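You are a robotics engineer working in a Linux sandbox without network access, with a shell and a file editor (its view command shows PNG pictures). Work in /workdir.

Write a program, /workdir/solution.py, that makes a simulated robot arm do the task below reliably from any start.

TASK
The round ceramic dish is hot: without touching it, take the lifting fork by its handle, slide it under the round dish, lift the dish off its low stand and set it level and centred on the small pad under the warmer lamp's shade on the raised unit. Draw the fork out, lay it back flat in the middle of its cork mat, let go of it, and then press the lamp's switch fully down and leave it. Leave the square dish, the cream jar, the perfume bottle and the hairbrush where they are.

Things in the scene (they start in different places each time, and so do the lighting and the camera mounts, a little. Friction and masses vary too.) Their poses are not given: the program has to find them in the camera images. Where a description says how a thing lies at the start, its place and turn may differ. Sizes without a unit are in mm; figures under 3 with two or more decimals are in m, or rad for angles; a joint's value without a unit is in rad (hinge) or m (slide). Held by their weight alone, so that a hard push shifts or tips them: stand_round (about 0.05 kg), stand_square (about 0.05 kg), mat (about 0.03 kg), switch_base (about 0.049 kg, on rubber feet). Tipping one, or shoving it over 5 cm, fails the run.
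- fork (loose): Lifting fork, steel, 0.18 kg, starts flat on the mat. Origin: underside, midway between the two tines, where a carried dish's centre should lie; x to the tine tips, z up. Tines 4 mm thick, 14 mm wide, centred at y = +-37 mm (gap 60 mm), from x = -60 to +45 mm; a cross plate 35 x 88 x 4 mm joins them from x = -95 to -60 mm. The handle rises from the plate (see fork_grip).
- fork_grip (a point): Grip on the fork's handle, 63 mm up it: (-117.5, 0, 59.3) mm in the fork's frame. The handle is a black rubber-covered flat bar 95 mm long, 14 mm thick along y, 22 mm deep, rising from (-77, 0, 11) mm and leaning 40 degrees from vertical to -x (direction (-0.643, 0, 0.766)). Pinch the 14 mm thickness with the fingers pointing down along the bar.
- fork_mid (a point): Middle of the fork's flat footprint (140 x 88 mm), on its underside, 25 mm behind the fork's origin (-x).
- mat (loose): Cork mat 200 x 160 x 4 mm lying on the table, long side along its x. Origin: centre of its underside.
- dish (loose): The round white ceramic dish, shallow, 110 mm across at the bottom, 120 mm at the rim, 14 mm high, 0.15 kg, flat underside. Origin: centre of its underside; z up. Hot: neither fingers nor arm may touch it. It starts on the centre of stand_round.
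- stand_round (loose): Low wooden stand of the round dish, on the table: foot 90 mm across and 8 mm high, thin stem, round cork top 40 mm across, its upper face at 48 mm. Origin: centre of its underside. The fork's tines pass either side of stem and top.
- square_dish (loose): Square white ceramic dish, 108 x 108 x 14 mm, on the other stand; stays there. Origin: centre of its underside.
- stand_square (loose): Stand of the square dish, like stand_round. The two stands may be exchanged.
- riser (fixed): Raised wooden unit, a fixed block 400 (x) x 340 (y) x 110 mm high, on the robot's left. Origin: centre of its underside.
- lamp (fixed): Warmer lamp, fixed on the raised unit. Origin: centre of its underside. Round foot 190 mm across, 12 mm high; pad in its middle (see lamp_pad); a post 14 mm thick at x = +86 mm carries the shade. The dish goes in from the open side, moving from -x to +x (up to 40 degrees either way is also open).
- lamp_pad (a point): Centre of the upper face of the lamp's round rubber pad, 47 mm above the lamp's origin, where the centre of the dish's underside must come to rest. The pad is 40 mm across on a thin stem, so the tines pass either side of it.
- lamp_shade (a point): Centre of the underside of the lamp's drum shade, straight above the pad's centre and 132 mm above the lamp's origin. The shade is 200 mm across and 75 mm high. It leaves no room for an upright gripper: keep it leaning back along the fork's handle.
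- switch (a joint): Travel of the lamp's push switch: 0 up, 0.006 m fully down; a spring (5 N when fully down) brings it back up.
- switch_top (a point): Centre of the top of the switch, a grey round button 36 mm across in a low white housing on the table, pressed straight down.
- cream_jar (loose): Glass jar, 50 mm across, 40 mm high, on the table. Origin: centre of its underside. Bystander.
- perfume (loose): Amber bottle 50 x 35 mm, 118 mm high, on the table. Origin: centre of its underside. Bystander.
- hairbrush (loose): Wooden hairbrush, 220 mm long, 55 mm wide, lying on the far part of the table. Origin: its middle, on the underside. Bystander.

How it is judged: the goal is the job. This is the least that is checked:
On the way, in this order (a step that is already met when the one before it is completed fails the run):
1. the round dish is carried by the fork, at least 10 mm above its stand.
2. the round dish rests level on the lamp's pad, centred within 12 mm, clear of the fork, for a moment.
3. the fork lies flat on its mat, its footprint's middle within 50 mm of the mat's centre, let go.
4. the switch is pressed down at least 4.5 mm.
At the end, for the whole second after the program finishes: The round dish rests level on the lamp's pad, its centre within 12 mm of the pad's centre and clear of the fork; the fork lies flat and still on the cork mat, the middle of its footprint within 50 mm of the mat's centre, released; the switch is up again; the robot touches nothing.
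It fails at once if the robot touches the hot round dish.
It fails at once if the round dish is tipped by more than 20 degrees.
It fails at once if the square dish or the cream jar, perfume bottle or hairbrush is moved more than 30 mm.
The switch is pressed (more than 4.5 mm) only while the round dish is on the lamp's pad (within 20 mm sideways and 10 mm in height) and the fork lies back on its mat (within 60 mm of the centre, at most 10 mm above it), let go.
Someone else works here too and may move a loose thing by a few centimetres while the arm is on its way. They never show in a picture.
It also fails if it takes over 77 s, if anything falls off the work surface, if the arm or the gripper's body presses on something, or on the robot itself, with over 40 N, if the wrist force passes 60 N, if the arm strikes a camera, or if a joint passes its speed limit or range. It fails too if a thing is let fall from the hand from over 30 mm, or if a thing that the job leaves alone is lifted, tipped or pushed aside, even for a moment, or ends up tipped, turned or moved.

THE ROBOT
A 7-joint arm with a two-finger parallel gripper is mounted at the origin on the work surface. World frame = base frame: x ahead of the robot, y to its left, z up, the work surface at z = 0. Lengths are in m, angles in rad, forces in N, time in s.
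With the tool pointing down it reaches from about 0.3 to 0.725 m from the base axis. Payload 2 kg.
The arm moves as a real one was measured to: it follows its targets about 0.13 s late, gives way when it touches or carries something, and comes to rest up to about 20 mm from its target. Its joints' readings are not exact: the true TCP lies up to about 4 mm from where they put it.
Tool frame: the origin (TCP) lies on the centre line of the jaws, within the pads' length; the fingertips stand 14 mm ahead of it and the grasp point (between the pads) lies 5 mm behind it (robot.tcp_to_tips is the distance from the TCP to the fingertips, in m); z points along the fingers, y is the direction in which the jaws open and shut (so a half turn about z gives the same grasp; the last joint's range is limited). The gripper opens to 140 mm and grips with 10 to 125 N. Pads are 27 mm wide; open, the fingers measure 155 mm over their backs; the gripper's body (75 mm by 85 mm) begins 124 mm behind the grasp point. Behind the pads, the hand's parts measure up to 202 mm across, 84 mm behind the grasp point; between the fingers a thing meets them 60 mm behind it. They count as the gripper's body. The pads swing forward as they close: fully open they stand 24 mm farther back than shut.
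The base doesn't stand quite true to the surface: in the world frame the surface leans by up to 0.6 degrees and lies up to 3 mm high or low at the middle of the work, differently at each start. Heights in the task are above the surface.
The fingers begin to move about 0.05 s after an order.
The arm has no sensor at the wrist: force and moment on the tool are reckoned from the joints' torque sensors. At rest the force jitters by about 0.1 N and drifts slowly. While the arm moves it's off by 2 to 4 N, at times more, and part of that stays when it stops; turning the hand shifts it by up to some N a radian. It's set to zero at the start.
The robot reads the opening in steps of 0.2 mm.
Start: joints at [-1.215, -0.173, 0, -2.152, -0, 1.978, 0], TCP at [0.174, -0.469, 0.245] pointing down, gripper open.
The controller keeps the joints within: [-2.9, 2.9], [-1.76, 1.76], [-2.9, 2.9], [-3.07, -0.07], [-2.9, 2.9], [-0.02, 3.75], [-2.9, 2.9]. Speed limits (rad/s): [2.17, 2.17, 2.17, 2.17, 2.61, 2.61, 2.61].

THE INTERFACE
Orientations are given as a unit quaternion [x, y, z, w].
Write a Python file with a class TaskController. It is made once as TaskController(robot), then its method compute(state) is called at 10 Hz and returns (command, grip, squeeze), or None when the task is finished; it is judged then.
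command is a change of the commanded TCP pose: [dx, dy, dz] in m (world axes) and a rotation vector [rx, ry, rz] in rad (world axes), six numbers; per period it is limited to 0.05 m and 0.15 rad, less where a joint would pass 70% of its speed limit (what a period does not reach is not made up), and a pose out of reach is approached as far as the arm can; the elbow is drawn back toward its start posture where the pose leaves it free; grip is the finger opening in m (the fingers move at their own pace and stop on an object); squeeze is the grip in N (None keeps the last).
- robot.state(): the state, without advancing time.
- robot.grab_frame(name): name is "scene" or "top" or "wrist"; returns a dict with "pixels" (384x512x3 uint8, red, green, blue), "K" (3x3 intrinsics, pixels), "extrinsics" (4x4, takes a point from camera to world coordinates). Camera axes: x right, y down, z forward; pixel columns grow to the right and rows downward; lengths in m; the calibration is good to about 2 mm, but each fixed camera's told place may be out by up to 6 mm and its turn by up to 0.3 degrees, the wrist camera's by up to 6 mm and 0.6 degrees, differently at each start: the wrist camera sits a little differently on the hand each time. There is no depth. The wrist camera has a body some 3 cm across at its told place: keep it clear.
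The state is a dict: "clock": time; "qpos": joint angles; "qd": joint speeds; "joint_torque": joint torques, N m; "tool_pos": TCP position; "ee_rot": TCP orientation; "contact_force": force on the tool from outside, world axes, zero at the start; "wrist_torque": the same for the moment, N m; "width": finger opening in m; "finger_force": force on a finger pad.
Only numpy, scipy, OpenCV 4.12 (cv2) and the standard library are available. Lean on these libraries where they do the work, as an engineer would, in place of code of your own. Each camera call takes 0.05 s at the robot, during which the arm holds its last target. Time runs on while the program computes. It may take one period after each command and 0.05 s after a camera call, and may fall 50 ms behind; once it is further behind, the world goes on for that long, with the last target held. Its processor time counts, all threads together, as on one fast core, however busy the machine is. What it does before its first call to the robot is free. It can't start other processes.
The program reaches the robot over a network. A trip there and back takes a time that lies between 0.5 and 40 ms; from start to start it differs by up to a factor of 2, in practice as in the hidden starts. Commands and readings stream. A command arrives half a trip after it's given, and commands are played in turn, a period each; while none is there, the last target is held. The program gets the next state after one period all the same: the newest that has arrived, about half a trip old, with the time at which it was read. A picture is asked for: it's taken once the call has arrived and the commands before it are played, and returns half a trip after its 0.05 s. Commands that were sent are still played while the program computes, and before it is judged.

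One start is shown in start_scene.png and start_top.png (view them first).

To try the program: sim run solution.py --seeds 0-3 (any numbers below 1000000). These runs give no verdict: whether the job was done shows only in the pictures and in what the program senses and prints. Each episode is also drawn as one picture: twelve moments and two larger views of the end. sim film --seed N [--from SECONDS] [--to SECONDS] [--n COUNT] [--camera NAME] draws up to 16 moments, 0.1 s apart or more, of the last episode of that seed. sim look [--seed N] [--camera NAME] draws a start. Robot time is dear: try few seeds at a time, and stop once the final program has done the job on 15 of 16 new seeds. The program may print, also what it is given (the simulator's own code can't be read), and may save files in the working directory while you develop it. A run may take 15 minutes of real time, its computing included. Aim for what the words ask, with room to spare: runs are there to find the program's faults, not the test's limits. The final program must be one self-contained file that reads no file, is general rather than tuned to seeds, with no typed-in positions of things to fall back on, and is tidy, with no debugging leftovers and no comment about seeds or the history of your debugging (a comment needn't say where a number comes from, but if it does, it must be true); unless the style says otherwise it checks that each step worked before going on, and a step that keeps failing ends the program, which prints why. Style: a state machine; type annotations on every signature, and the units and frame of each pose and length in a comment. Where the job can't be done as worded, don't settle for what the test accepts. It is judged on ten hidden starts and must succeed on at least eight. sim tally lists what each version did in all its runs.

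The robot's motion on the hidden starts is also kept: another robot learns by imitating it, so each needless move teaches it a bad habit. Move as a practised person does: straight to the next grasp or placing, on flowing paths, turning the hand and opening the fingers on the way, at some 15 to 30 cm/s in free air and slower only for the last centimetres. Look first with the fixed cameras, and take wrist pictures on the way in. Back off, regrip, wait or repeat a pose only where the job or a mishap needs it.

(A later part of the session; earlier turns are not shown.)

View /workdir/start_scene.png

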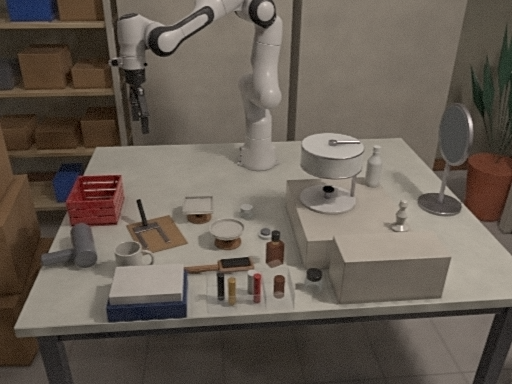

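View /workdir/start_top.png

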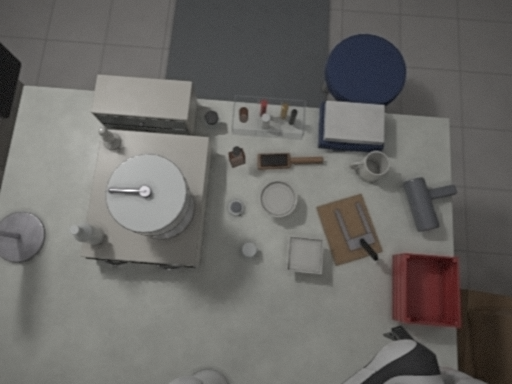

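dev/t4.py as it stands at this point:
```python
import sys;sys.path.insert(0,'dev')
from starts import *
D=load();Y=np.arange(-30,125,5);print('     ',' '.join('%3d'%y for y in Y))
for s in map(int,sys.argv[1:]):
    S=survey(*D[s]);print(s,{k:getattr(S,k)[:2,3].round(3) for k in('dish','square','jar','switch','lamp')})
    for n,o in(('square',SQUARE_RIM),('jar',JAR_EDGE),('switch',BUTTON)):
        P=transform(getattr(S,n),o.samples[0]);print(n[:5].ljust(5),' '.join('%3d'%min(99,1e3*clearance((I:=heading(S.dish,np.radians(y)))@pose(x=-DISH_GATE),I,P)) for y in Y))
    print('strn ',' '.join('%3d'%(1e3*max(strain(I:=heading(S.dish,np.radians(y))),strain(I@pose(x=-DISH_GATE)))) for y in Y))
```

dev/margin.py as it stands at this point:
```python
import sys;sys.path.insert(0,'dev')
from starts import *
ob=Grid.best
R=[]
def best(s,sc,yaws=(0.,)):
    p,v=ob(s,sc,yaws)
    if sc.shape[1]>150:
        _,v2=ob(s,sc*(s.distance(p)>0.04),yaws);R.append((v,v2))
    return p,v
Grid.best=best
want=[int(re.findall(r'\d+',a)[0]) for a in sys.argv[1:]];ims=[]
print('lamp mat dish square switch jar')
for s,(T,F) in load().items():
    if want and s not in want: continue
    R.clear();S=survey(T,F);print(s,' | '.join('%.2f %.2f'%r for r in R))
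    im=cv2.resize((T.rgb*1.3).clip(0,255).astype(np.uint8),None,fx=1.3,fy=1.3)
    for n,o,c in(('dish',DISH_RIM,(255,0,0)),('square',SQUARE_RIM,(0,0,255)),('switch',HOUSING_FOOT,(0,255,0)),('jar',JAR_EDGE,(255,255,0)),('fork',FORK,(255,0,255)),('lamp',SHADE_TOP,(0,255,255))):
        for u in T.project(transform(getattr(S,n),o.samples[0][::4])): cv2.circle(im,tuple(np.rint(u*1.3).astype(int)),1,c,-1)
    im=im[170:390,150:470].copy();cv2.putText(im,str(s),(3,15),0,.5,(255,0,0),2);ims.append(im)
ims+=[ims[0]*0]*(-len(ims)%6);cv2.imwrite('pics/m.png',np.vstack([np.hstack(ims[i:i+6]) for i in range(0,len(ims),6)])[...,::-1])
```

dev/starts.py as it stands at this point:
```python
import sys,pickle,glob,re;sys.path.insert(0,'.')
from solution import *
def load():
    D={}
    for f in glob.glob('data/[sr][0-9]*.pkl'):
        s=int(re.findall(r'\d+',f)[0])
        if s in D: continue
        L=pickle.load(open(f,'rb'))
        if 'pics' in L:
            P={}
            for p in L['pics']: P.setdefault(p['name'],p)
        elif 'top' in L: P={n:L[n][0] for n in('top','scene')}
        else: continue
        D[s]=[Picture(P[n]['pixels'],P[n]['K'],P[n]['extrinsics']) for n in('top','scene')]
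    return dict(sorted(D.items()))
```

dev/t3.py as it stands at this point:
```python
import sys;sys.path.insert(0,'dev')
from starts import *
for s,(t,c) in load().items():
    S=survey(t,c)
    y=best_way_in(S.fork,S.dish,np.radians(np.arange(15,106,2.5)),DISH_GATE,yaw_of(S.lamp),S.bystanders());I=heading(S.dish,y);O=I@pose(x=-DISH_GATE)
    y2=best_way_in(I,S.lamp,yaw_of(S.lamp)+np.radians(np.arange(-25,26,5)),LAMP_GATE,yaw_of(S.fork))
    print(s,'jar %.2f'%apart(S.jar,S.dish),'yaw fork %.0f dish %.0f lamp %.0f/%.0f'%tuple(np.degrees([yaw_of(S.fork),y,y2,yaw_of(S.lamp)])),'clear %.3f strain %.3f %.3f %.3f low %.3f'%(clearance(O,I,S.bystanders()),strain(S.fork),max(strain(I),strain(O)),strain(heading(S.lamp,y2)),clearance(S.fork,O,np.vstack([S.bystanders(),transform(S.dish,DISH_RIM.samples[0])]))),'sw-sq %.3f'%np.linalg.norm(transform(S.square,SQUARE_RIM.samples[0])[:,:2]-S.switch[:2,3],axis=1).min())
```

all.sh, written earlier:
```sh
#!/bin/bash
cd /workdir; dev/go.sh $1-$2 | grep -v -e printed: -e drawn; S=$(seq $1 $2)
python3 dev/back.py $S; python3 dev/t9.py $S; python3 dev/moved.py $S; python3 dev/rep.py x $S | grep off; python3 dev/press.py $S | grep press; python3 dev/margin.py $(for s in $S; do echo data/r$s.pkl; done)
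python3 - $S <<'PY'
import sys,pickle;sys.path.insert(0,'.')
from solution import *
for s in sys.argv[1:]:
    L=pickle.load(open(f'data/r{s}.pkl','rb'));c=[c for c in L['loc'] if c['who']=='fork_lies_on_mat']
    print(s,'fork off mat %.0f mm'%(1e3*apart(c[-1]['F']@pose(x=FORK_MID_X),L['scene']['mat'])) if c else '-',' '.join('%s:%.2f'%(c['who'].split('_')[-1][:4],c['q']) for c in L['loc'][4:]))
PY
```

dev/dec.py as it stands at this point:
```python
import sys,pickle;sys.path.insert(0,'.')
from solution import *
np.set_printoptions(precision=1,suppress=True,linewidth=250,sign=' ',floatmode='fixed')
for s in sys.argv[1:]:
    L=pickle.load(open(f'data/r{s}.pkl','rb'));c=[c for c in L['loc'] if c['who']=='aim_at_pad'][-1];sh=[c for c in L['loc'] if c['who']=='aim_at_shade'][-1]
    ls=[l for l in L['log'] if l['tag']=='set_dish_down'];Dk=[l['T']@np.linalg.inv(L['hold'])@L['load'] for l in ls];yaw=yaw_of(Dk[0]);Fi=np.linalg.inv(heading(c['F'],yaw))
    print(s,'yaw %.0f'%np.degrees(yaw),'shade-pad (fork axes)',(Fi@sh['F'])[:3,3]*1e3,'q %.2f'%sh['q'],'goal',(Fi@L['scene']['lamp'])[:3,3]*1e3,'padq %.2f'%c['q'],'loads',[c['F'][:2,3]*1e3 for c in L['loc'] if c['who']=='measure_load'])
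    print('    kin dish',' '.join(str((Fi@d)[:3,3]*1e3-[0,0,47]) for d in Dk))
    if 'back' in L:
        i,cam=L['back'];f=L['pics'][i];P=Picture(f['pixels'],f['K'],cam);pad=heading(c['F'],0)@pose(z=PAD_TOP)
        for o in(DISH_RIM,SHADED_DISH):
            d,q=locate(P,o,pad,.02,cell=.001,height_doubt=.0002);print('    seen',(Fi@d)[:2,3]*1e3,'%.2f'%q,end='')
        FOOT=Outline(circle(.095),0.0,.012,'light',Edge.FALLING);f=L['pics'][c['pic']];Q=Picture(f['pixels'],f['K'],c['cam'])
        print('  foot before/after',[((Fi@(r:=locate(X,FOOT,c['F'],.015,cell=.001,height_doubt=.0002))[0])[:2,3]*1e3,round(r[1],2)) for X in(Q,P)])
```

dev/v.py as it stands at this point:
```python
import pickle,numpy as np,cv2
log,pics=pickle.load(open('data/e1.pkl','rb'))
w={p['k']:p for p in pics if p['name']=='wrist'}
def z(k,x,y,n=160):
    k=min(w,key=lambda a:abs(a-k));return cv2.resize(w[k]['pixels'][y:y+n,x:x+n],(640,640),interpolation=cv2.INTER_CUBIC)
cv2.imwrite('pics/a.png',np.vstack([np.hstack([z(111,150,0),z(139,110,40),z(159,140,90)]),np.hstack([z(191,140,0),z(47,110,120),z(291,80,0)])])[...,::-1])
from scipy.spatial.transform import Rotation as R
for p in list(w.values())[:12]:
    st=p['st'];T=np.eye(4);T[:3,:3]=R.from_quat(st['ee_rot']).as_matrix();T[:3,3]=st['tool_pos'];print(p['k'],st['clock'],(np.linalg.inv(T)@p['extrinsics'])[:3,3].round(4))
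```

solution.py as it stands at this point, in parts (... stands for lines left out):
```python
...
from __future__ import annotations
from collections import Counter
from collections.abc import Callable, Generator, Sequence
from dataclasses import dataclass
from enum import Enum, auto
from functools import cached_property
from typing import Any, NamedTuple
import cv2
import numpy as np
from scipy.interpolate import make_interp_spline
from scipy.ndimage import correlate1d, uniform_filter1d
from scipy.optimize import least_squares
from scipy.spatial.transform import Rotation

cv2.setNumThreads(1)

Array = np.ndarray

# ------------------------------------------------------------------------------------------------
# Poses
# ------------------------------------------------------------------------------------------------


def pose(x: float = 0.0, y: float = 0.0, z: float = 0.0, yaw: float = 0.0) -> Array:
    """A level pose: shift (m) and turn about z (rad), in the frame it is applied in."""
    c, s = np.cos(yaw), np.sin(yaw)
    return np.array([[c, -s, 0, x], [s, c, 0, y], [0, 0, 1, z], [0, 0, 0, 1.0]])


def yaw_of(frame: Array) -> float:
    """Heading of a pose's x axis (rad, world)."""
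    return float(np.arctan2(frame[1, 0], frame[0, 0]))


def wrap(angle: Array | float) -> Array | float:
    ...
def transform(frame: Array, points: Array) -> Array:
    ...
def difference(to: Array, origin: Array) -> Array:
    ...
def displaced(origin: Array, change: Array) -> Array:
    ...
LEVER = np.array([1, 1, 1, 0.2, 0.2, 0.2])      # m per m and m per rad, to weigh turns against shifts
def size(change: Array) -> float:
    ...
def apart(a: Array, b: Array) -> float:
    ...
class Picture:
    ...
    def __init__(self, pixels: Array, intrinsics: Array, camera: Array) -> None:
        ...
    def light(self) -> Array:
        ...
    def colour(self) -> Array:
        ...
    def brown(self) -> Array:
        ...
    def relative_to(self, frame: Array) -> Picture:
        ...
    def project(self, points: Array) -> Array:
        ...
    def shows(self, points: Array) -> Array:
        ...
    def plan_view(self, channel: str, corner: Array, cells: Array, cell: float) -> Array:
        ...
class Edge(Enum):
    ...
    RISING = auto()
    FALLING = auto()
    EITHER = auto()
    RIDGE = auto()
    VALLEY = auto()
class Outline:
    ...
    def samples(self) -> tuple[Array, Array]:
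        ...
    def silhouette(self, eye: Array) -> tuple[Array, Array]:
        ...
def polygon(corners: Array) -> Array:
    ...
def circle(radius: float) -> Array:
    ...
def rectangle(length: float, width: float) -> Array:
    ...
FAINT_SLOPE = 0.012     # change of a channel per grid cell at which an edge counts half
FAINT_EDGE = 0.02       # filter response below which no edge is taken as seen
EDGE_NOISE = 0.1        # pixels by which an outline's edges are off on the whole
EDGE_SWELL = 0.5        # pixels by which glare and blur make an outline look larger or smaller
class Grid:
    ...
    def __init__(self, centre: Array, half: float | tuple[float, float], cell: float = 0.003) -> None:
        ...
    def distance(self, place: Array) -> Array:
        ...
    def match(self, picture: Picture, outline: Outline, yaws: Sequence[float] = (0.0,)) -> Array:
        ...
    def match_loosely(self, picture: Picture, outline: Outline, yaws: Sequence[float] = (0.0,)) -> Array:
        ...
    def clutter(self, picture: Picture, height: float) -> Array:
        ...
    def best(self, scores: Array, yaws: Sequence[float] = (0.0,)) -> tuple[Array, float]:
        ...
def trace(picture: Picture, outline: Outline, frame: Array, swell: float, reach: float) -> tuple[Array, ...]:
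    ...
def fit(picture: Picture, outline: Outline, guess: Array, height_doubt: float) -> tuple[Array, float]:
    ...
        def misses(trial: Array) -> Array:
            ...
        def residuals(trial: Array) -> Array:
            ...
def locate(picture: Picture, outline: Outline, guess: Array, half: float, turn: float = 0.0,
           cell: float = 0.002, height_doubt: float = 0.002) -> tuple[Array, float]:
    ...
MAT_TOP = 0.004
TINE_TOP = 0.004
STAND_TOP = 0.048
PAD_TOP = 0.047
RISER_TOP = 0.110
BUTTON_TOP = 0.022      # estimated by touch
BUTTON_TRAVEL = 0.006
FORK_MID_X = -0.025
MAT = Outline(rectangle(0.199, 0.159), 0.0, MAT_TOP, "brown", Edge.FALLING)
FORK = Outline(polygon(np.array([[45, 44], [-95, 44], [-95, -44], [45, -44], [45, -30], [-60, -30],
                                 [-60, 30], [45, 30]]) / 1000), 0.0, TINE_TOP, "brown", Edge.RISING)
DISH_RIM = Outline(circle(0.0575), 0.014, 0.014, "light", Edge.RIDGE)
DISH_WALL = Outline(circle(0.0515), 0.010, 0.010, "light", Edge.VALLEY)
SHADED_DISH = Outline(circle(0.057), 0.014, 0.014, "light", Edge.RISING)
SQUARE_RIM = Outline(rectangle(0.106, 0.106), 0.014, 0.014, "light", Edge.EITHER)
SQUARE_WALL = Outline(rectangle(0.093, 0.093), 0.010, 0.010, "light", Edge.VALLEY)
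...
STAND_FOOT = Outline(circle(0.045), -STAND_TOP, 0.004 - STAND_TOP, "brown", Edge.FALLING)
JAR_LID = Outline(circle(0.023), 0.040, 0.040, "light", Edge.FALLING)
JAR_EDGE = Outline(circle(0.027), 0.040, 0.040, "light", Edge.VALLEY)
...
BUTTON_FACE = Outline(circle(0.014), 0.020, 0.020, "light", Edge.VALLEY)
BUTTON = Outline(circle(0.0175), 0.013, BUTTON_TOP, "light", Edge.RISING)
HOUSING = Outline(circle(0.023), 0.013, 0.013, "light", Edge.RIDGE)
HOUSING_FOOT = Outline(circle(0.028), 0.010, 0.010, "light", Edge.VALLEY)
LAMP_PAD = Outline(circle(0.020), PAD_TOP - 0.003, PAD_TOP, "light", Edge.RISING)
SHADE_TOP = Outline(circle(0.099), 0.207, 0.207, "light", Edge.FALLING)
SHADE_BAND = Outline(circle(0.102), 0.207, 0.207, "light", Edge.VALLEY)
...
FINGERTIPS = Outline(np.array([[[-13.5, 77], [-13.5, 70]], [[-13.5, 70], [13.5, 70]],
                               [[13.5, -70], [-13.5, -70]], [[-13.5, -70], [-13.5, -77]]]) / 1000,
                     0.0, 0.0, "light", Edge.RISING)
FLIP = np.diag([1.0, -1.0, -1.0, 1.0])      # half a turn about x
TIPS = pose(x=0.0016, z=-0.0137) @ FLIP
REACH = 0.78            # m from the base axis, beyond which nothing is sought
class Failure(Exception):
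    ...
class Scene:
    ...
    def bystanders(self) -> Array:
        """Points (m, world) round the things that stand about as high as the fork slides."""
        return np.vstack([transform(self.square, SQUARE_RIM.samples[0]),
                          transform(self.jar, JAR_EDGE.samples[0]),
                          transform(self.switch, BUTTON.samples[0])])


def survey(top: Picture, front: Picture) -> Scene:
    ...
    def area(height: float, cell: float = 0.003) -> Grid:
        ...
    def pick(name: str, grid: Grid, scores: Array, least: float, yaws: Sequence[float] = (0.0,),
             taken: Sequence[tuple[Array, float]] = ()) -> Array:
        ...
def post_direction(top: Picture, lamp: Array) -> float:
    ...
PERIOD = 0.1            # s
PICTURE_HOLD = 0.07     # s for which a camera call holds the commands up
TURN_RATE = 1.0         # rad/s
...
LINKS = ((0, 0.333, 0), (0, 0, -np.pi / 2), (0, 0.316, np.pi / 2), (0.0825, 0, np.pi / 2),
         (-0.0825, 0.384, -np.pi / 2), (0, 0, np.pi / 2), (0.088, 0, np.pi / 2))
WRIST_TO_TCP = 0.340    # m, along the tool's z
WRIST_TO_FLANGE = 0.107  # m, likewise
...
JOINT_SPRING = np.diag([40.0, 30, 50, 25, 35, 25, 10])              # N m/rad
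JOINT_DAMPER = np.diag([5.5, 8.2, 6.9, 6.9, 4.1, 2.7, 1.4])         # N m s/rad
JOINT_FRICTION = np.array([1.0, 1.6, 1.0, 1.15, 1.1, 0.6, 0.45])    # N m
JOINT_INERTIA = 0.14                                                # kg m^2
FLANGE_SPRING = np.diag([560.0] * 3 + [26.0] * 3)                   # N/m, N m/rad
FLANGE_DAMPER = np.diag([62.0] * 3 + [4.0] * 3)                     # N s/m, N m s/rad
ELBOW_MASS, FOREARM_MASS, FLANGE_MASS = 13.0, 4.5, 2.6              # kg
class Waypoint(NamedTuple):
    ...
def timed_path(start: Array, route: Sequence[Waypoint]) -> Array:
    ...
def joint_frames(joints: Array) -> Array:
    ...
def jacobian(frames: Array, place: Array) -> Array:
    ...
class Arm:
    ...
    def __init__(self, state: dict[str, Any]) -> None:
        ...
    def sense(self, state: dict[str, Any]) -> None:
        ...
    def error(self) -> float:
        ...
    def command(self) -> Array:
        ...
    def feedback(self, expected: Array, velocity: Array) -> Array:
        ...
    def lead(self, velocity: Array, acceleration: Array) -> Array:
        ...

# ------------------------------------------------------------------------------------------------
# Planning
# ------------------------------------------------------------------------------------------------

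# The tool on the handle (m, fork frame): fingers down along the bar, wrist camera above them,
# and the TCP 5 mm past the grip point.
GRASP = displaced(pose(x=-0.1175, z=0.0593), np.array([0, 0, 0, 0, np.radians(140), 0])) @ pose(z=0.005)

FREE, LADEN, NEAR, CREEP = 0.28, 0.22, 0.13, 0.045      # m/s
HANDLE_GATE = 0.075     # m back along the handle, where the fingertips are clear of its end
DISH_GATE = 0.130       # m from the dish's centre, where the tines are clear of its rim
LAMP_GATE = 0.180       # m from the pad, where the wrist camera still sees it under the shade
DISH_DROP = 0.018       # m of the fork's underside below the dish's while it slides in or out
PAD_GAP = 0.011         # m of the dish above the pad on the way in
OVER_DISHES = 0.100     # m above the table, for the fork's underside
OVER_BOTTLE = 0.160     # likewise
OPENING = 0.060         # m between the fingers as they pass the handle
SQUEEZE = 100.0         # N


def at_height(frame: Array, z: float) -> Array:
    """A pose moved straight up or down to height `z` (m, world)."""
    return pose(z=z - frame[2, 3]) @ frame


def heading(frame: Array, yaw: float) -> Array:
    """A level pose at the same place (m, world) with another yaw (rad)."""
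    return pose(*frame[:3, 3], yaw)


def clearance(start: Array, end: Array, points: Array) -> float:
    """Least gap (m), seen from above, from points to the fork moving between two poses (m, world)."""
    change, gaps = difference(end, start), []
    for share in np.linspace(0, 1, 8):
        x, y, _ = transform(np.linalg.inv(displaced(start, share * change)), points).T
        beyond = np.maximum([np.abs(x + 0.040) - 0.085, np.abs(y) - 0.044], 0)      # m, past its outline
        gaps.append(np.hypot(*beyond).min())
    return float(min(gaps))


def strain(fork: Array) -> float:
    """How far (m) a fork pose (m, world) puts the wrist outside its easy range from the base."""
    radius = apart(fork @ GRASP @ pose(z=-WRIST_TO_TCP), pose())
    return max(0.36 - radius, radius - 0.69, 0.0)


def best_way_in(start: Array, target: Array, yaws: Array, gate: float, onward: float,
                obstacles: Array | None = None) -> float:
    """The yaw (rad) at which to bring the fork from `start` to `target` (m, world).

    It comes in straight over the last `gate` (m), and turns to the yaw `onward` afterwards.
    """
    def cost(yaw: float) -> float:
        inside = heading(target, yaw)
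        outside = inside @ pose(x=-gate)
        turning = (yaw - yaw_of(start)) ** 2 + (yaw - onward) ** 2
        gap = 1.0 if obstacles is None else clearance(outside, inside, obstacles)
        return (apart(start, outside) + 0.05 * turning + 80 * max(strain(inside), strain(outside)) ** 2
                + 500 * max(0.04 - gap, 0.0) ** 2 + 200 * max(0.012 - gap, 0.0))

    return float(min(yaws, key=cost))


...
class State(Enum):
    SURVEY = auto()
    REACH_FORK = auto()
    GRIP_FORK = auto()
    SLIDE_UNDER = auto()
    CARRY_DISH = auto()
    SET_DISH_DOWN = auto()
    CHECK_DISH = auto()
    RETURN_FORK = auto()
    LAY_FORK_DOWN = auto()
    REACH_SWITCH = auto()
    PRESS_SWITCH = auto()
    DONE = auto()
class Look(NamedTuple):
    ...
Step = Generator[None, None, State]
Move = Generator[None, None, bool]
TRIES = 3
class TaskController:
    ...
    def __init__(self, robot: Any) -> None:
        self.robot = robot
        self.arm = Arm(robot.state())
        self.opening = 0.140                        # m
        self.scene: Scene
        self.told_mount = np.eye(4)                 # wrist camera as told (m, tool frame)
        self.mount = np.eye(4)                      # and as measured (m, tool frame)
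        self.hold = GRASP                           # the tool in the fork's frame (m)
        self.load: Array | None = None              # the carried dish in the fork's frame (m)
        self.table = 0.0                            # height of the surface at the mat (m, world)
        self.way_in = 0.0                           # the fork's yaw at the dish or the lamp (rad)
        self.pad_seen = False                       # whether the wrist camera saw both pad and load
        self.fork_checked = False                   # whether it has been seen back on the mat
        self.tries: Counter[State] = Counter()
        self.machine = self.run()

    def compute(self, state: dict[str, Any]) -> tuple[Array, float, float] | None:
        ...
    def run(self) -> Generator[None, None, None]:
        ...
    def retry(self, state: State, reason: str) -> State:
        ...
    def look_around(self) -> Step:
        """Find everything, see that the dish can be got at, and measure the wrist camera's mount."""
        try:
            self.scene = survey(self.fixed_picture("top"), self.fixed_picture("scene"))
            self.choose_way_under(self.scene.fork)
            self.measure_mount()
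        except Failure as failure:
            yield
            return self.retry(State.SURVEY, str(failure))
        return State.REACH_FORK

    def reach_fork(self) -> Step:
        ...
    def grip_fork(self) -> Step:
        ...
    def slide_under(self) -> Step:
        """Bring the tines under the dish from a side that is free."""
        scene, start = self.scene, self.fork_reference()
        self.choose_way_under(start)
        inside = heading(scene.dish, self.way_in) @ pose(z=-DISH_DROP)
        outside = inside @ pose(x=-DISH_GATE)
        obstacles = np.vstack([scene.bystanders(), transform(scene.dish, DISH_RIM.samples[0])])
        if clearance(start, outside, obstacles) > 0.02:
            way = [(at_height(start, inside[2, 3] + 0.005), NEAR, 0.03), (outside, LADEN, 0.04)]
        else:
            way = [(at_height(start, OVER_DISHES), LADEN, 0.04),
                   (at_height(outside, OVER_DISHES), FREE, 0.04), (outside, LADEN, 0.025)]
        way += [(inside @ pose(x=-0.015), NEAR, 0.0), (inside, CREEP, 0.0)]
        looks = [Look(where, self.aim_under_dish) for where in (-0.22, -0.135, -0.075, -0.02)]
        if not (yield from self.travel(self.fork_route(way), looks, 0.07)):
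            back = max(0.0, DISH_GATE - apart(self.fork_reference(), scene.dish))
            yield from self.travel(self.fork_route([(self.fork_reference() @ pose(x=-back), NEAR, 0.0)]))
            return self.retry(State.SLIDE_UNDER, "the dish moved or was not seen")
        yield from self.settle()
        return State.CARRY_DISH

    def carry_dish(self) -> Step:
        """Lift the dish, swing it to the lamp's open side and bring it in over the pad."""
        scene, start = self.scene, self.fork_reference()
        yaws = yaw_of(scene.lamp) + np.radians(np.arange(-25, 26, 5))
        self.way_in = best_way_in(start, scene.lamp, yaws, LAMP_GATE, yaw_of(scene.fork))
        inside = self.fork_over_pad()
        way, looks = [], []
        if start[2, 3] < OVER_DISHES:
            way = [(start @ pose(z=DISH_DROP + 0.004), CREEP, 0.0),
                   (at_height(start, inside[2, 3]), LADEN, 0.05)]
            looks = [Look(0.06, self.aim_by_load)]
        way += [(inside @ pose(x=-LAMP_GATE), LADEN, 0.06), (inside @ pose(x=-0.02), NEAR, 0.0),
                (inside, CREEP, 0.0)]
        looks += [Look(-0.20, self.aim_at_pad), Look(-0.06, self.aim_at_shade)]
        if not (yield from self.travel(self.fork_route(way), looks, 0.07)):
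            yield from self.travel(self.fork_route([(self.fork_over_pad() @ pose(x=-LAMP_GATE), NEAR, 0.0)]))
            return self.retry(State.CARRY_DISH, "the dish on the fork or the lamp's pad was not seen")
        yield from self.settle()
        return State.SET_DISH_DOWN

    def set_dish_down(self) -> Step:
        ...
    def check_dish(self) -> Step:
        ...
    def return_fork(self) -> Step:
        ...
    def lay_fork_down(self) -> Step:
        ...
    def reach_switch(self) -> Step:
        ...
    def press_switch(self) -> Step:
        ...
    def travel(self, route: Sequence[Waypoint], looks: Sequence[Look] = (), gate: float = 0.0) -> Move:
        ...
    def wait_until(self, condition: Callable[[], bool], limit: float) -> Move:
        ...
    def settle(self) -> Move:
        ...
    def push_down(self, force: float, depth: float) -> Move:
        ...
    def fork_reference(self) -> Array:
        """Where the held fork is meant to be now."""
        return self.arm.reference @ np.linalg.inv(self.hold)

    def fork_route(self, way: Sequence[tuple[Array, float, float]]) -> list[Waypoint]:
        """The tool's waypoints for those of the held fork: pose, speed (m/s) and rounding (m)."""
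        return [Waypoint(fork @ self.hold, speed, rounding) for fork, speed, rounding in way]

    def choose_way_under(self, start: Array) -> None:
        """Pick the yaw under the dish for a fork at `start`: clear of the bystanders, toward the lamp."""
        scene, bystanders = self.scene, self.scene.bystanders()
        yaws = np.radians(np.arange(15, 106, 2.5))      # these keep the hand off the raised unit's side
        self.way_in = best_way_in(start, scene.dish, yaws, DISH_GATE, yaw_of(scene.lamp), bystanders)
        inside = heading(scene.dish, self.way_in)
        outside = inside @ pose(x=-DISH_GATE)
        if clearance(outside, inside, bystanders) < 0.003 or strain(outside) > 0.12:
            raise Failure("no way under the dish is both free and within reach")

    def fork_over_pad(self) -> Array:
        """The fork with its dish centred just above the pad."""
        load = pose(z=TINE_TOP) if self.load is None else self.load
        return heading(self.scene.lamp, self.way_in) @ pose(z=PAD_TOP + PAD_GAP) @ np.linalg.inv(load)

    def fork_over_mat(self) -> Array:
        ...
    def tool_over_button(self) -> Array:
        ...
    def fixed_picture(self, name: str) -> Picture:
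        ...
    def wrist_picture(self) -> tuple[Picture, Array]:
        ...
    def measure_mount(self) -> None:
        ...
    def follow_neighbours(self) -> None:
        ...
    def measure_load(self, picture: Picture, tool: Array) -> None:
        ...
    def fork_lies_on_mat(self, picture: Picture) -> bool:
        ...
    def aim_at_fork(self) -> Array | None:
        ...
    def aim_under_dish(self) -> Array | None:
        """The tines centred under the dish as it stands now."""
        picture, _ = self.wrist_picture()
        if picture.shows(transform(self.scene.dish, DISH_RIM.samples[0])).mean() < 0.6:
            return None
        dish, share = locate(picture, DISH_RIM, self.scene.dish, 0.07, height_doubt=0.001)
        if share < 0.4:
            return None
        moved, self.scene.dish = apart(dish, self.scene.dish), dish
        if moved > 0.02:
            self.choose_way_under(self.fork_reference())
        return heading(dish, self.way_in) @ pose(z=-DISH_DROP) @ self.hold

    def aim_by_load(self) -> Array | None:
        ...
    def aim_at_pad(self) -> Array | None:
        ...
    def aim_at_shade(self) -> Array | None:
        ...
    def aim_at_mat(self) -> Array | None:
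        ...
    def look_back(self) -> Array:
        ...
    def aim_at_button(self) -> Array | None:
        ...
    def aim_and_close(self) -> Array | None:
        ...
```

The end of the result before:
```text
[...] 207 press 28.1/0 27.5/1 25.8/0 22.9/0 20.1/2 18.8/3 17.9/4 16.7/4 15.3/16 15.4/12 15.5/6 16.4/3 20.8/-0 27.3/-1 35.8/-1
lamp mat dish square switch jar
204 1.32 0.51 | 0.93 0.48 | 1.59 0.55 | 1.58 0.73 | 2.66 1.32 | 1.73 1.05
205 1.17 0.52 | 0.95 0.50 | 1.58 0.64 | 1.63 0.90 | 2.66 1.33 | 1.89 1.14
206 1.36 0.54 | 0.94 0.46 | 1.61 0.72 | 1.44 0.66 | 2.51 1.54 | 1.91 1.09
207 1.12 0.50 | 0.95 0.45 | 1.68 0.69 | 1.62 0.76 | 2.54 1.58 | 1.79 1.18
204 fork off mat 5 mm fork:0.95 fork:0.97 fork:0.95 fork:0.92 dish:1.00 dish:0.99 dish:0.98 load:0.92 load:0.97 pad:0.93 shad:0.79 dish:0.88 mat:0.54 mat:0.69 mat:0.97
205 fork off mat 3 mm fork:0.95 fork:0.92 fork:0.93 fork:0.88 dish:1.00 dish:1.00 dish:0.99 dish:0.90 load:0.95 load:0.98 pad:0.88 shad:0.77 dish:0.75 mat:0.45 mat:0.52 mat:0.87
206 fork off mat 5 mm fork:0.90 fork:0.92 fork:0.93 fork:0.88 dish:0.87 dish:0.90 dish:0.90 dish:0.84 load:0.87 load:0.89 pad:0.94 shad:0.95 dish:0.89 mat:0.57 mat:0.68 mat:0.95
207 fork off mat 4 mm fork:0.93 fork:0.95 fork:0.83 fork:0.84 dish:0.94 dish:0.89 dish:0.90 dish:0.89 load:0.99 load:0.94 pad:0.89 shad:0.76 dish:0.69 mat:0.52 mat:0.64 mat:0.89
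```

```bash
cd /workdir && python3 dev/dec.py 204 207; cat > /tmp/w.py <<'EOF'
import sys,pickle;sys.path.insert(0,'.')
from solution import *
ims=[]
for s in sys.argv[1:]:
    L=pickle.load(open(f'data/r{s}.pkl','rb'));i,cam=L['back'];f=L['pics'][i];P=Picture(f['pixels'],f['K'],cam)
    pad=heading([c for c in L['loc'] if c['who']=='aim_at_pad'][-1]['F'],0)@pose(z=PAD_TOP);u0=P.project(pad[None,:3,3])[0];k=3.5
    im=cv2.resize(cv2.getRectSubPix(P.rgb*1.2,(130,90),tuple(map(float,u0))),None,fx=k,fy=k,interpolation=cv2.INTER_CUBIC).clip(0,255).astype(np.uint8)
    for o,c in((Outline(circle(.06),.014,.014,'',0),(255,0,0)),(Outline(circle(.055),0,0,'',0),(0,200,0))):
        for u in P.project(transform(pad,o.samples[0][::3])): cv2.circle(im,tuple(np.rint((u-u0)*k+[65*k-.5,45*k-.5]).astype(int)),1,c,-1)
    cv2.putText(im,s,(4,20),0,.7,(255,255,0),2);ims.append(im)
ims+=[ims[0]*0]*(-len(ims)%4);cv2.imwrite('pics/a.png',np.vstack([np.hstack(ims[i:i+4]) for i in range(0,len(ims),4)])[...,::-1])
EOF
python3 /tmp/w.py $(seq 200 207)
```

View /workdir/pics/a.png

```text
204 yaw 82 shade-pad (fork axes) [-2.0 -2.8  1.5] q 0.79 goal [-1.0  0.0  0.8] padq 0.93 loads [array([ 0.1, -0.7]), array([-0.1, -0.1])]
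    kin dish [-2.1 -0.3 10.6] [-2.4 -0.6 10.9] [-3.3 -1.2 11.3] [-3.8 -1.2 11.2] [-3.7 -0.7  9.5] [-2.9  0.0  6.4] [-1.4  0.8  3.3] [ 0.1  1.1  1.2] [ 0.6  0.6 -0.1] [-0.2 -0.3 -2.5] [-1.0 -0.7 -5.5] [-1.2 -0.5 -8.5]
    seen [-10.5  -0.8] 0.39    seen [ 1.1  3.9] 0.57  foot before/after [(array([ 3.6,  1.0]), 0.55), (array([ 1.9,  0.4]), 0.5)]
207 yaw 95 shade-pad (fork axes) [ 2.8 -6.7 -5.7] q 0.76 goal [ 1.4 -0.0 -2.9] padq 0.89 loads [array([-1.2,  0.5]), array([-1.3,  0.9])]
    kin dish [ 1.3  0.0  6.6] [ 0.5 -0.3  6.4] [-0.9 -1.0  6.2] [-1.8 -1.3  6.0] [-1.4 -0.5  5.0] [ 0.2  0.1  3.0] [ 1.6  0.7  0.3] [ 2.8  1.0 -1.4] [ 2.6  0.7 -3.3] [ 1.8  0.2 -6.1] [ 1.3 -0.1 -9.4] [  1.2   0.1 -12.5]
    seen [-0.3  0.6] 0.61    seen [ 2.8  3.4] 0.60  foot before/after [(array([ 1.9,  1.3]), 0.61), (array([ 3.0, -0.2]), 0.47)]
```

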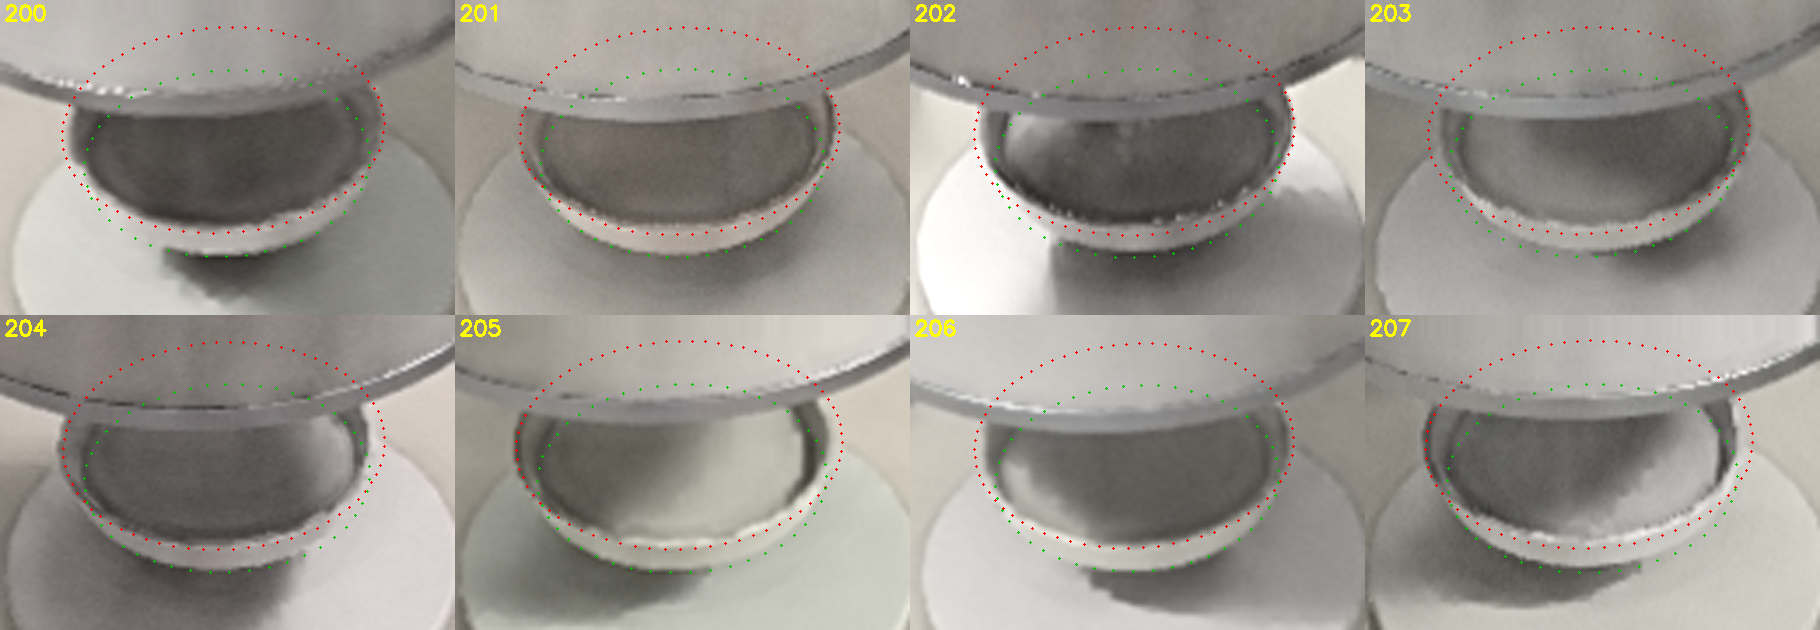

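```bash
cd /workdir && dev/all.sh 208 211
```

```text
seed 208: ran (25.02 s, 0.87 s of it while the program computed)
  peaks (forces smoothed over 0.04 s; joint_speed as a share of its limit): {'wrist_N': 13.4, 'joint_speed': 0.41}
    Done: the dish is on the pad, the fork on its mat, and the switch was pressed.
seed 209: ran (23.9 s, 0.83 s of it while the program computed)
  peaks (forces smoothed over 0.04 s; joint_speed as a share of its limit): {'wrist_N': 16.42, 'joint_speed': 0.42}
    Done: the dish is on the pad, the fork on its mat, and the switch was pressed.
seed 210: ran (4.48 s, 2.36 s of it while the program computed)
  peaks (forces smoothed over 0.04 s; joint_speed as a share of its limit): {'wrist_N': 0.05, 'joint_speed': 0.0}
    Trying SURVEY again: no way under the dish is both free and within reach.
    Trying SURVEY again: no way under the dish is both free and within reach.
    Stopped in SURVEY: no way under the dish is both free and within reach (3 tries).
seed 211: ran (25.08 s, 0.83 s of it while the program computed)
  peaks (forces smoothed over 0.04 s; joint_speed as a share of its limit): {'wrist_N': 17.14, 'joint_speed': 0.35}
    Done: the dish is on the pad, the fork on its mat, and the switch was pressed.
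4 run
208 dish-pad [-1.5 -2.1 -0.0] q 0.62 viewpoint shift [ 11.2  34.4 -11.3]
209 dish-pad [ 0.8  2.4  0.0] q 0.57 viewpoint shift [-17.4  32.0 -12.9]
208  dish along/cross [(array([ 1.8,  1.4]), 0.7), (array([ 0.6,  1.2]), 0.73)]
209  dish along/cross [(array([ 3.6,  6.2]), 0.91), (array([ 3.0,  6.2]), 0.94)]
210  dish along/cross [(array([ -2.5, -23.5]), 0.38), (array([-3.1, 25.5]), 0.45), (array([-34.2, -11.2]), 0.47)]
211  dish along/cross [(array([ 0.7,  4.4]), 0.76), (array([ 0.1,  4.1]), 0.77)]
208 {'mat': 6, 'dish': 3, 'square': 0, 'jar': 0, 'switch': 5} fork 4
209 {'mat': 10, 'dish': 9, 'square': 0, 'jar': 0, 'switch': 9} fork 12
  off-path max mm @end time: reach_for 4.7@3.8 grip_fork 1.9@4.1 slide_und 4.0@7.3 carry_dis 3.9@12.0 set_dish_ 2.4@13.2 return_fo 4.0@17.2 lay_fork_ 4.3@18.0 reach_swi 6.2@21.7 press_swi 7.4@23.5 end 1.0@23.6
  off-path max mm @end time: reach_for 3.8@3.7 grip_fork 2.0@4.1 slide_und 2.9@6.2 carry_dis 5.1@10.7 set_dish_ 4.3@11.9 return_fo 4.8@15.9 lay_fork_ 4.6@16.7 reach_swi 6.9@20.5 press_swi 3.9@22.4 end 0.4@22.5
  off-path max mm @end time: 
  off-path max mm @end time: reach_for 3.3@3.9 grip_fork 2.5@4.3 slide_und 5.0@7.4 carry_dis 3.9@12.2 set_dish_ 2.5@13.4 return_fo 4.3@17.4 lay_fork_ 2.0@18.1 reach_swi 6.6@21.9 press_swi 4.7@23.6 end 0.1@23.6
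208 press 28.0/0 27.3/0 25.6/0 22.6/0 20.3/2 19.4/3 18.6/4 17.4/4 16.0/14 16.1/11 16.2/6 16.8/3 20.8/0 27.2/-1 35.4/-1
209 press 27.8/0 27.2/0 25.6/0 22.8/1 19.7/1 17.8/2 16.9/3 16.0/4 14.4/5 13.6/15 13.7/13 13.8/7 14.5/3 18.3/1 24.6/-1
lamp mat dish square switch jar
208 1.35 0.48 | 0.94 0.48 | 1.46 0.57 | 1.62 0.74 | 2.17 1.43 | 1.84 1.16
209 1.16 0.50 | 0.95 0.46 | 1.51 0.59 | 1.42 0.72 | 2.52 1.40 | 1.56 1.14
210 1.26 0.49 | 0.92 0.49 | 1.55 0.74 | 1.61 0.70 | 2.23 1.29 | 1.67 1.17
211 1.30 0.49 | 0.93 0.54 | 1.55 0.56 | 1.15 0.82 | 2.23 1.38 | 1.59 1.06
208 fork off mat 5 mm fork:0.92 fork:0.92 fork:0.88 fork:0.87 dish:0.91 dish:1.00 dish:0.97 dish:0.91 load:0.94 load:1.00 pad:0.93 shad:0.99 dish:0.71 mat:0.56 mat:0.71 mat:0.87
209 fork off mat 6 mm fork:0.95 fork:0.95 fork:0.95 fork:0.91 dish:0.99 dish:0.96 dish:0.92 load:0.92 load:0.99 pad:0.89 shad:0.84 dish:0.91 mat:0.57 mat:0.68 mat:0.95
210 - 
211 fork off mat 0 mm fork:0.90 fork:0.91 fork:0.91 fork:0.85 dish:0.58 dish:0.73 dish:0.75 dish:0.82 load:0.81 load:0.81 pad:0.99 shad:0.91 dish:0.76 mat:0.56 mat:0.63 mat:0.89
Traceback (most recent call last):
  File "/workdir/dev/back.py", line 6, in <module>
    L=pickle.load(open(f'data/r{s}.pkl','rb'));i,cam=L['back'];f=L['pics'][i];P=Picture(f['pixels'],f['K'],cam)
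                                                     ~^^^^^^^^
KeyError: 'back'
Traceback (most recent call last):
  File "/workdir/dev/moved.py", line 8, in <module>
    print(s,{k:round(apart(getattr(S,k),L['scene'][k])*1e3) for k in('mat','dish','square','jar','switch')},'fork',round(apart(S.fork,[c for c in L['loc'] if c['who']=='grip_fork'][0]['F'])*1e3))
                                                                                                                                      ~~~~~~~~~~~~~~~~~~~~~~~~~~~~~~~~~~~~~~~~~~~~~~^^^
IndexError: list index out of range
Traceback (most recent call last):
  File "/workdir/dev/press.py", line 6, in <module>
    I=[i for i,l in enumerate(L['log']) if l['tag']==tag];ls=L['log'][I[0]:I[-1]+2]
                                                                      ~^^^
IndexError: list index out of range
```

```bash
cd /workdir && python3 dev/t4.py 210; python3 dev/margin.py 210 40 9 >/dev/null; python3 - <<'EOF'
import cv2
im=cv2.imread('/workdir/pics/m.png')[:,:960];cv2.imwrite('/workdir/pics/m.png',cv2.resize(im,None,fx=2,fy=2,interpolation=cv2.INTER_CUBIC))
EOF
```

View /workdir/pics/m.png

```text
      -30 -25 -20 -15 -10  -5   0   5  10  15  20  25  30  35  40  45  50  55  60  65  70  75  80  85  90  95 100 105 110 115 120
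210 {'dish': array([ 0.573, -0.054]), 'square': array([ 0.606, -0.216]), 'jar': array([ 0.444, -0.189]), 'switch': array([ 0.459, -0.036]), 'lamp': array([0.574, 0.184])}
squar  49  50  51  53  55  58  61  65  67  62  57  51  44  37  29  20  11   1   0   0   0   0   0   0   0   0   0   0   0   0   0
jar    99  99  99  92  84  74  64  52  39  26  11   0   0   0   0   0   0   0   0   0   4  18  32  45  58  69  79  88  96  99  99
switc   0   0   0   0   0   0   0   0   0   0   0   3  11  18  25  31  37  42  46  49  51  53  53  53  52  50  47  44  40  37  35
strn  112 151 186 217 239 247 237 213 181 145 106  66  26   0   0   0   0   0   0   0   0   0  18  50  81 110 138 164 189 212 234
```

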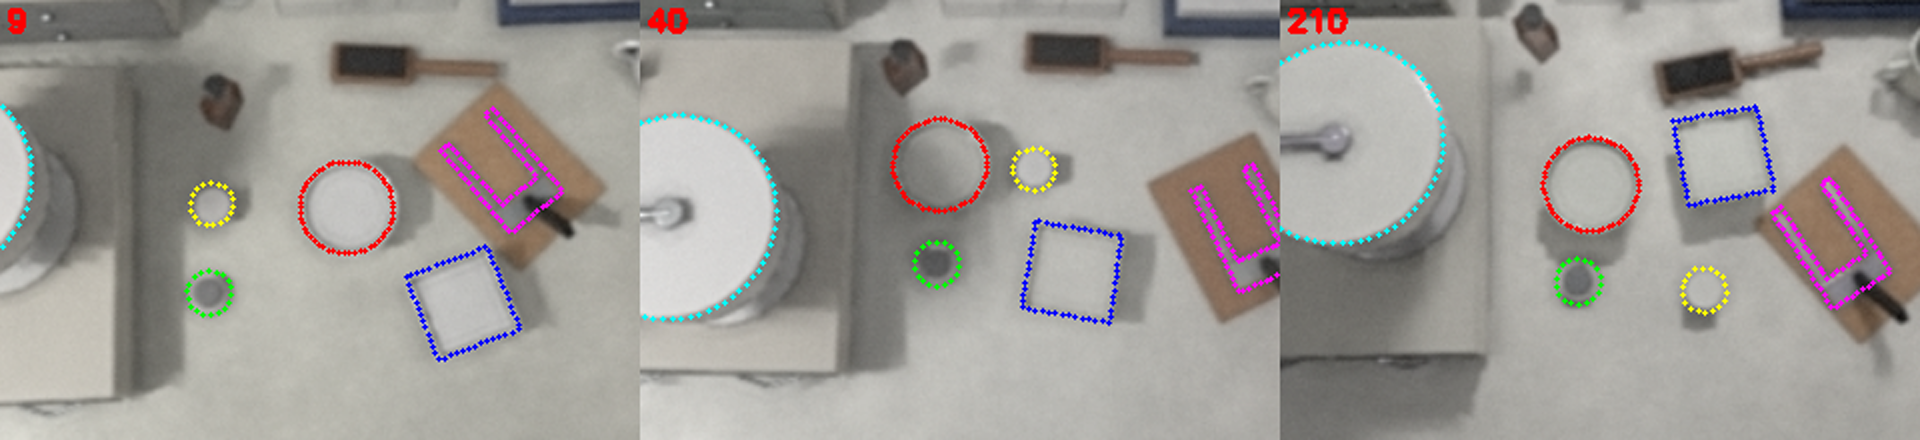

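```bash
cd /workdir && cp solution.py dev/v_level.py && cat > /tmp/e.py <<'EOF'
s=open('solution.py').read()
def rep(a,b):
    global s
    assert s.count(a)==1,(s.count(a),a)
    s=s.replace(a,b)
def cut(a,b,new):
    global s
    i=s.index(a);j=s.index(b,i);s=s[:i]+new+s[j:]
rep('''def yaw_of(frame''','''def pitch(angle: float) -> Array:
    """A turn about y (rad) that dips the x axis, in the frame it is applied in."""
    c, s = np.cos(angle), np.sin(angle)
    return np.array([[c, 0, s, 0], [0, 1, 0, 0], [-s, 0, c, 0], [0, 0, 0, 1.0]])


def yaw_of(frame''')
rep('''GRASP = displaced(pose(x=-0.1175, z=0.0593), np.array([0, 0, 0, 0, np.radians(140), 0])) @ pose(z=0.005)''','''GRASP = pose(x=-0.1175, z=0.0593) @ pitch(np.radians(140)) @ pose(z=0.005)''')
rep('''"""Points (m, world) round the things that stand about as high as the fork slides."""''','''"""Points (m, world) round the tops of the things that stand about as high as the fork slides."""''')
rep('''SQUEEZE = 100.0         # N
''','''SQUEEZE = 100.0         # N
DIPS = (0.0, 0.2, 0.3, 0.4)     # rad by which the tines may point down on the way under the dish
''')
cut('def clearance(','def strain(','''def way_under(dip: float) -> Array:
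    """The fork's poses (m, dish frame) from the gate to under the dish, sliding in along x.

    With its tines dipped (rad) the fork's back passes over low things.  It levels out over the
    last 55 mm, about a point just inside the dish's rim.
    """
    return np.array([pose(x=-0.04, z=-DISH_DROP) @ pitch(dip * min(1.0, left / 0.055)) @ pose(x=0.04 - left)
                     for left in (DISH_GATE, 0.055, 0.035, 0.015, 0.0)])


def clearance(forks: Array, tops: Array) -> float:
    """Least gap (m) between the held fork at any of these poses and the tops of things (m, world)."""
    x, y, z = np.moveaxis((tops - forks[:, None, :3, 3]) @ forks[:, :3, :3], 2, 0)
    behind = -0.095 - np.maximum(z, 0) - x      # handle and fingers lean out behind the plate
    gaps = np.maximum([np.maximum(x - 0.045, behind), np.abs(y) - 0.044, -z], 0)
    return float(np.linalg.norm(gaps, axis=0).min())


''')
cut('def best_way_in(','# ----------','''def effort(start: Array, gate: Array, end: Array, onward: float) -> float:
    """Cost (m) of taking the fork through three poses (m, world), then on to a yaw (rad)."""
    turning = (yaw_of(end) - yaw_of(start)) ** 2 + (yaw_of(end) - onward) ** 2
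    return apart(start, gate) + 0.05 * turning + 80 * max(strain(gate), strain(end)) ** 2


def plan_way_under(scene: Scene, start: Array, dips: Sequence[float]) -> tuple[float, float]:
    """Yaw and dip (rad) for a fork at `start` (m, world): clear of bystanders, and level if it can be."""
    tops, plans = scene.bystanders(), []
    for dip in dips:
        way = way_under(dip)
        for yaw in np.radians(np.arange(15, 106, 5)):       # these keep the hand off the raised unit's side
            forks = heading(scene.dish, yaw) @ way
            gap = clearance(forks, tops)
            if gap > 0.004 and max(strain(forks[0]), strain(forks[-1])) < 0.11:
                risk = 500 * max(0.04 - gap, 0.0) ** 2 + 100 * max(0.012 - gap, 0.0) + 0.8 * dip
                plans.append((risk + effort(start, forks[0], forks[-1], yaw_of(scene.lamp)), yaw, dip))
    if not plans:
        raise Failure("no way under the dish is both free and within reach")
    return min(plans)[1:]


def plan_way_to_pad(scene: Scene, start: Array) -> float:
    """Yaw (rad) at which a fork at `start` (m, world) best enters the lamp's open side."""
    def cost(yaw: float) -> float:
        end = heading(scene.lamp, yaw)
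        return effort(start, end @ pose(x=-LAMP_GATE), end, yaw_of(scene.fork))

    return min(yaw_of(scene.lamp) + np.radians(np.arange(-25, 26, 5)), key=cost)


''')
cut('    def choose_way_under(','    def fork_over_pad(','')
rep('''        self.pad_seen = False  ''','''        self.dip = 0.0                              # of its tines on the way under the dish (rad)
        self.pad_seen = False  ''')
rep('''            self.choose_way_under(self.scene.fork)
''','''            plan_way_under(self.scene, self.scene.fork, DIPS)
''')
cut('''        self.choose_way_under(start)''','''        looks = [Look(where, self.aim_under_dish)''','''        self.way_in, self.dip = plan_way_under(scene, start, DIPS)
        outside, *between, inside = heading(scene.dish, self.way_in) @ way_under(self.dip)
        direct = [displaced(start, share * difference(outside, start)) for share in np.linspace(0, 1, 8)]
        tops = np.vstack([scene.bystanders(), transform(scene.dish, DISH_RIM.samples[0])])
        if clearance(np.array(direct), tops) > 0.02:
            way = [(at_height(start, outside[2, 3] + 0.005), NEAR, 0.03), (outside, LADEN, 0.04)]
        else:
            way = [(at_height(start, OVER_DISHES), LADEN, 0.04),
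                   (at_height(outside, OVER_DISHES), FREE, 0.04), (outside, LADEN, 0.025)]
        way += [(fork, NEAR * (1 - self.dip), 0.0) for fork in between] + [(inside, CREEP, 0.0)]
''')
rep('''        yaws = yaw_of(scene.lamp) + np.radians(np.arange(-25, 26, 5))
        self.way_in = best_way_in(start, scene.lamp, yaws, LAMP_GATE, yaw_of(scene.fork))
''','''        self.way_in = plan_way_to_pad(scene, start)
''')
rep('''            self.choose_way_under(self.fork_reference())
''','''            self.way_in, _ = plan_way_under(self.scene, self.fork_reference(), [self.dip])
''')
rep('''"""Bring the tines under the dish from a side that is free."""''','''"""Bring the tines under the dish from a side that is free, or else dipped over what is in the way."""''')
open('solution.py','w').write(s)
EOF
python3 /tmp/e.py; awk 'length>110' solution.py; cat > dev/t3.py <<'EOF'
import sys,time;sys.path.insert(0,'dev')
from starts import *
L=pickle.load(open('data/r200.pkl','rb'));K=[p for p in L['pics'] if p['name']=='wrist'][0];M=L['told']
for s,(t,c) in load().items():
    S=survey(t,c);t0=time.time();y,dip=plan_way_under(S,S.fork,DIPS);t0=time.time()-t0;W=heading(S.dish,y)@way_under(dip)
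    vis=[Picture(K['pixels'],K['K'],f@GRASP@M).shows(transform(S.dish,DISH_RIM.samples[0])).mean() for f in(at_height(W[0],.1),W[0],W[1])]
    print(s,'yaw %.0f dip %.1f clear %.3f strain %.3f t %.3f'%(np.degrees(y),dip,clearance(W,S.bystanders()),max(strain(W[0]),strain(W[-1])),t0),np.round(vis,2))
EOF
python3 dev/t3.py > /tmp/t3.txt; grep -v 'dip 0.0' /tmp/t3.txt; echo; sort -k7,7n /tmp/t3.txt | head -12; sort -k9,9nr /tmp/t3.txt | head -4
```

```text
9 yaw 95 dip 0.4 clear 0.032 strain 0.026 t 0.006 [1.  0.8 1. ]
40 yaw 30 dip 0.4 clear 0.008 strain 0.002 t 0.005 [1.  0.8 1. ]
200 yaw 70 dip 0.2 clear 0.027 strain 0.027 t 0.006 [1.   0.94 1.  ]
201 yaw 90 dip 0.3 clear 0.026 strain 0.056 t 0.006 [1.   0.84 1.  ]
210 yaw 40 dip 0.3 clear 0.026 strain 0.000 t 0.006 [1.   0.84 1.  ]

40 yaw 30 dip 0.4 clear 0.008 strain 0.002 t 0.005 [1.  0.8 1. ]
59 yaw 65 dip 0.0 clear 0.018 strain 0.016 t 0.008 [1. 1. 1.]
52 yaw 60 dip 0.0 clear 0.019 strain 0.000 t 0.007 [1. 1. 1.]
50 yaw 75 dip 0.0 clear 0.021 strain 0.024 t 0.008 [1. 1. 1.]
56 yaw 55 dip 0.0 clear 0.021 strain 0.000 t 0.007 [1. 1. 1.]
14 yaw 40 dip 0.0 clear 0.022 strain 0.000 t 0.007 [1. 1. 1.]
17 yaw 80 dip 0.0 clear 0.022 strain 0.034 t 0.006 [1. 1. 1.]
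206 yaw 70 dip 0.0 clear 0.024 strain 0.011 t 0.006 [1. 1. 1.]
4 yaw 70 dip 0.0 clear 0.024 strain 0.000 t 0.008 [1. 1. 1.]
58 yaw 90 dip 0.0 clear 0.024 strain 0.026 t 0.007 [1. 1. 1.]
102 yaw 50 dip 0.0 clear 0.025 strain 0.000 t 0.006 [1. 1. 1.]
201 yaw 90 dip 0.3 clear 0.026 strain 0.056 t 0.006 [1.   0.84 1.  ]
201 yaw 90 dip 0.3 clear 0.026 strain 0.056 t 0.006 [1.   0.84 1.  ]
17 yaw 80 dip 0.0 clear 0.022 strain 0.034 t 0.006 [1. 1. 1.]
200 yaw 70 dip 0.2 clear 0.027 strain 0.027 t 0.006 [1.   0.94 1.  ]
58 yaw 90 dip 0.0 clear 0.024 strain 0.026 t 0.007 [1. 1. 1.]
```

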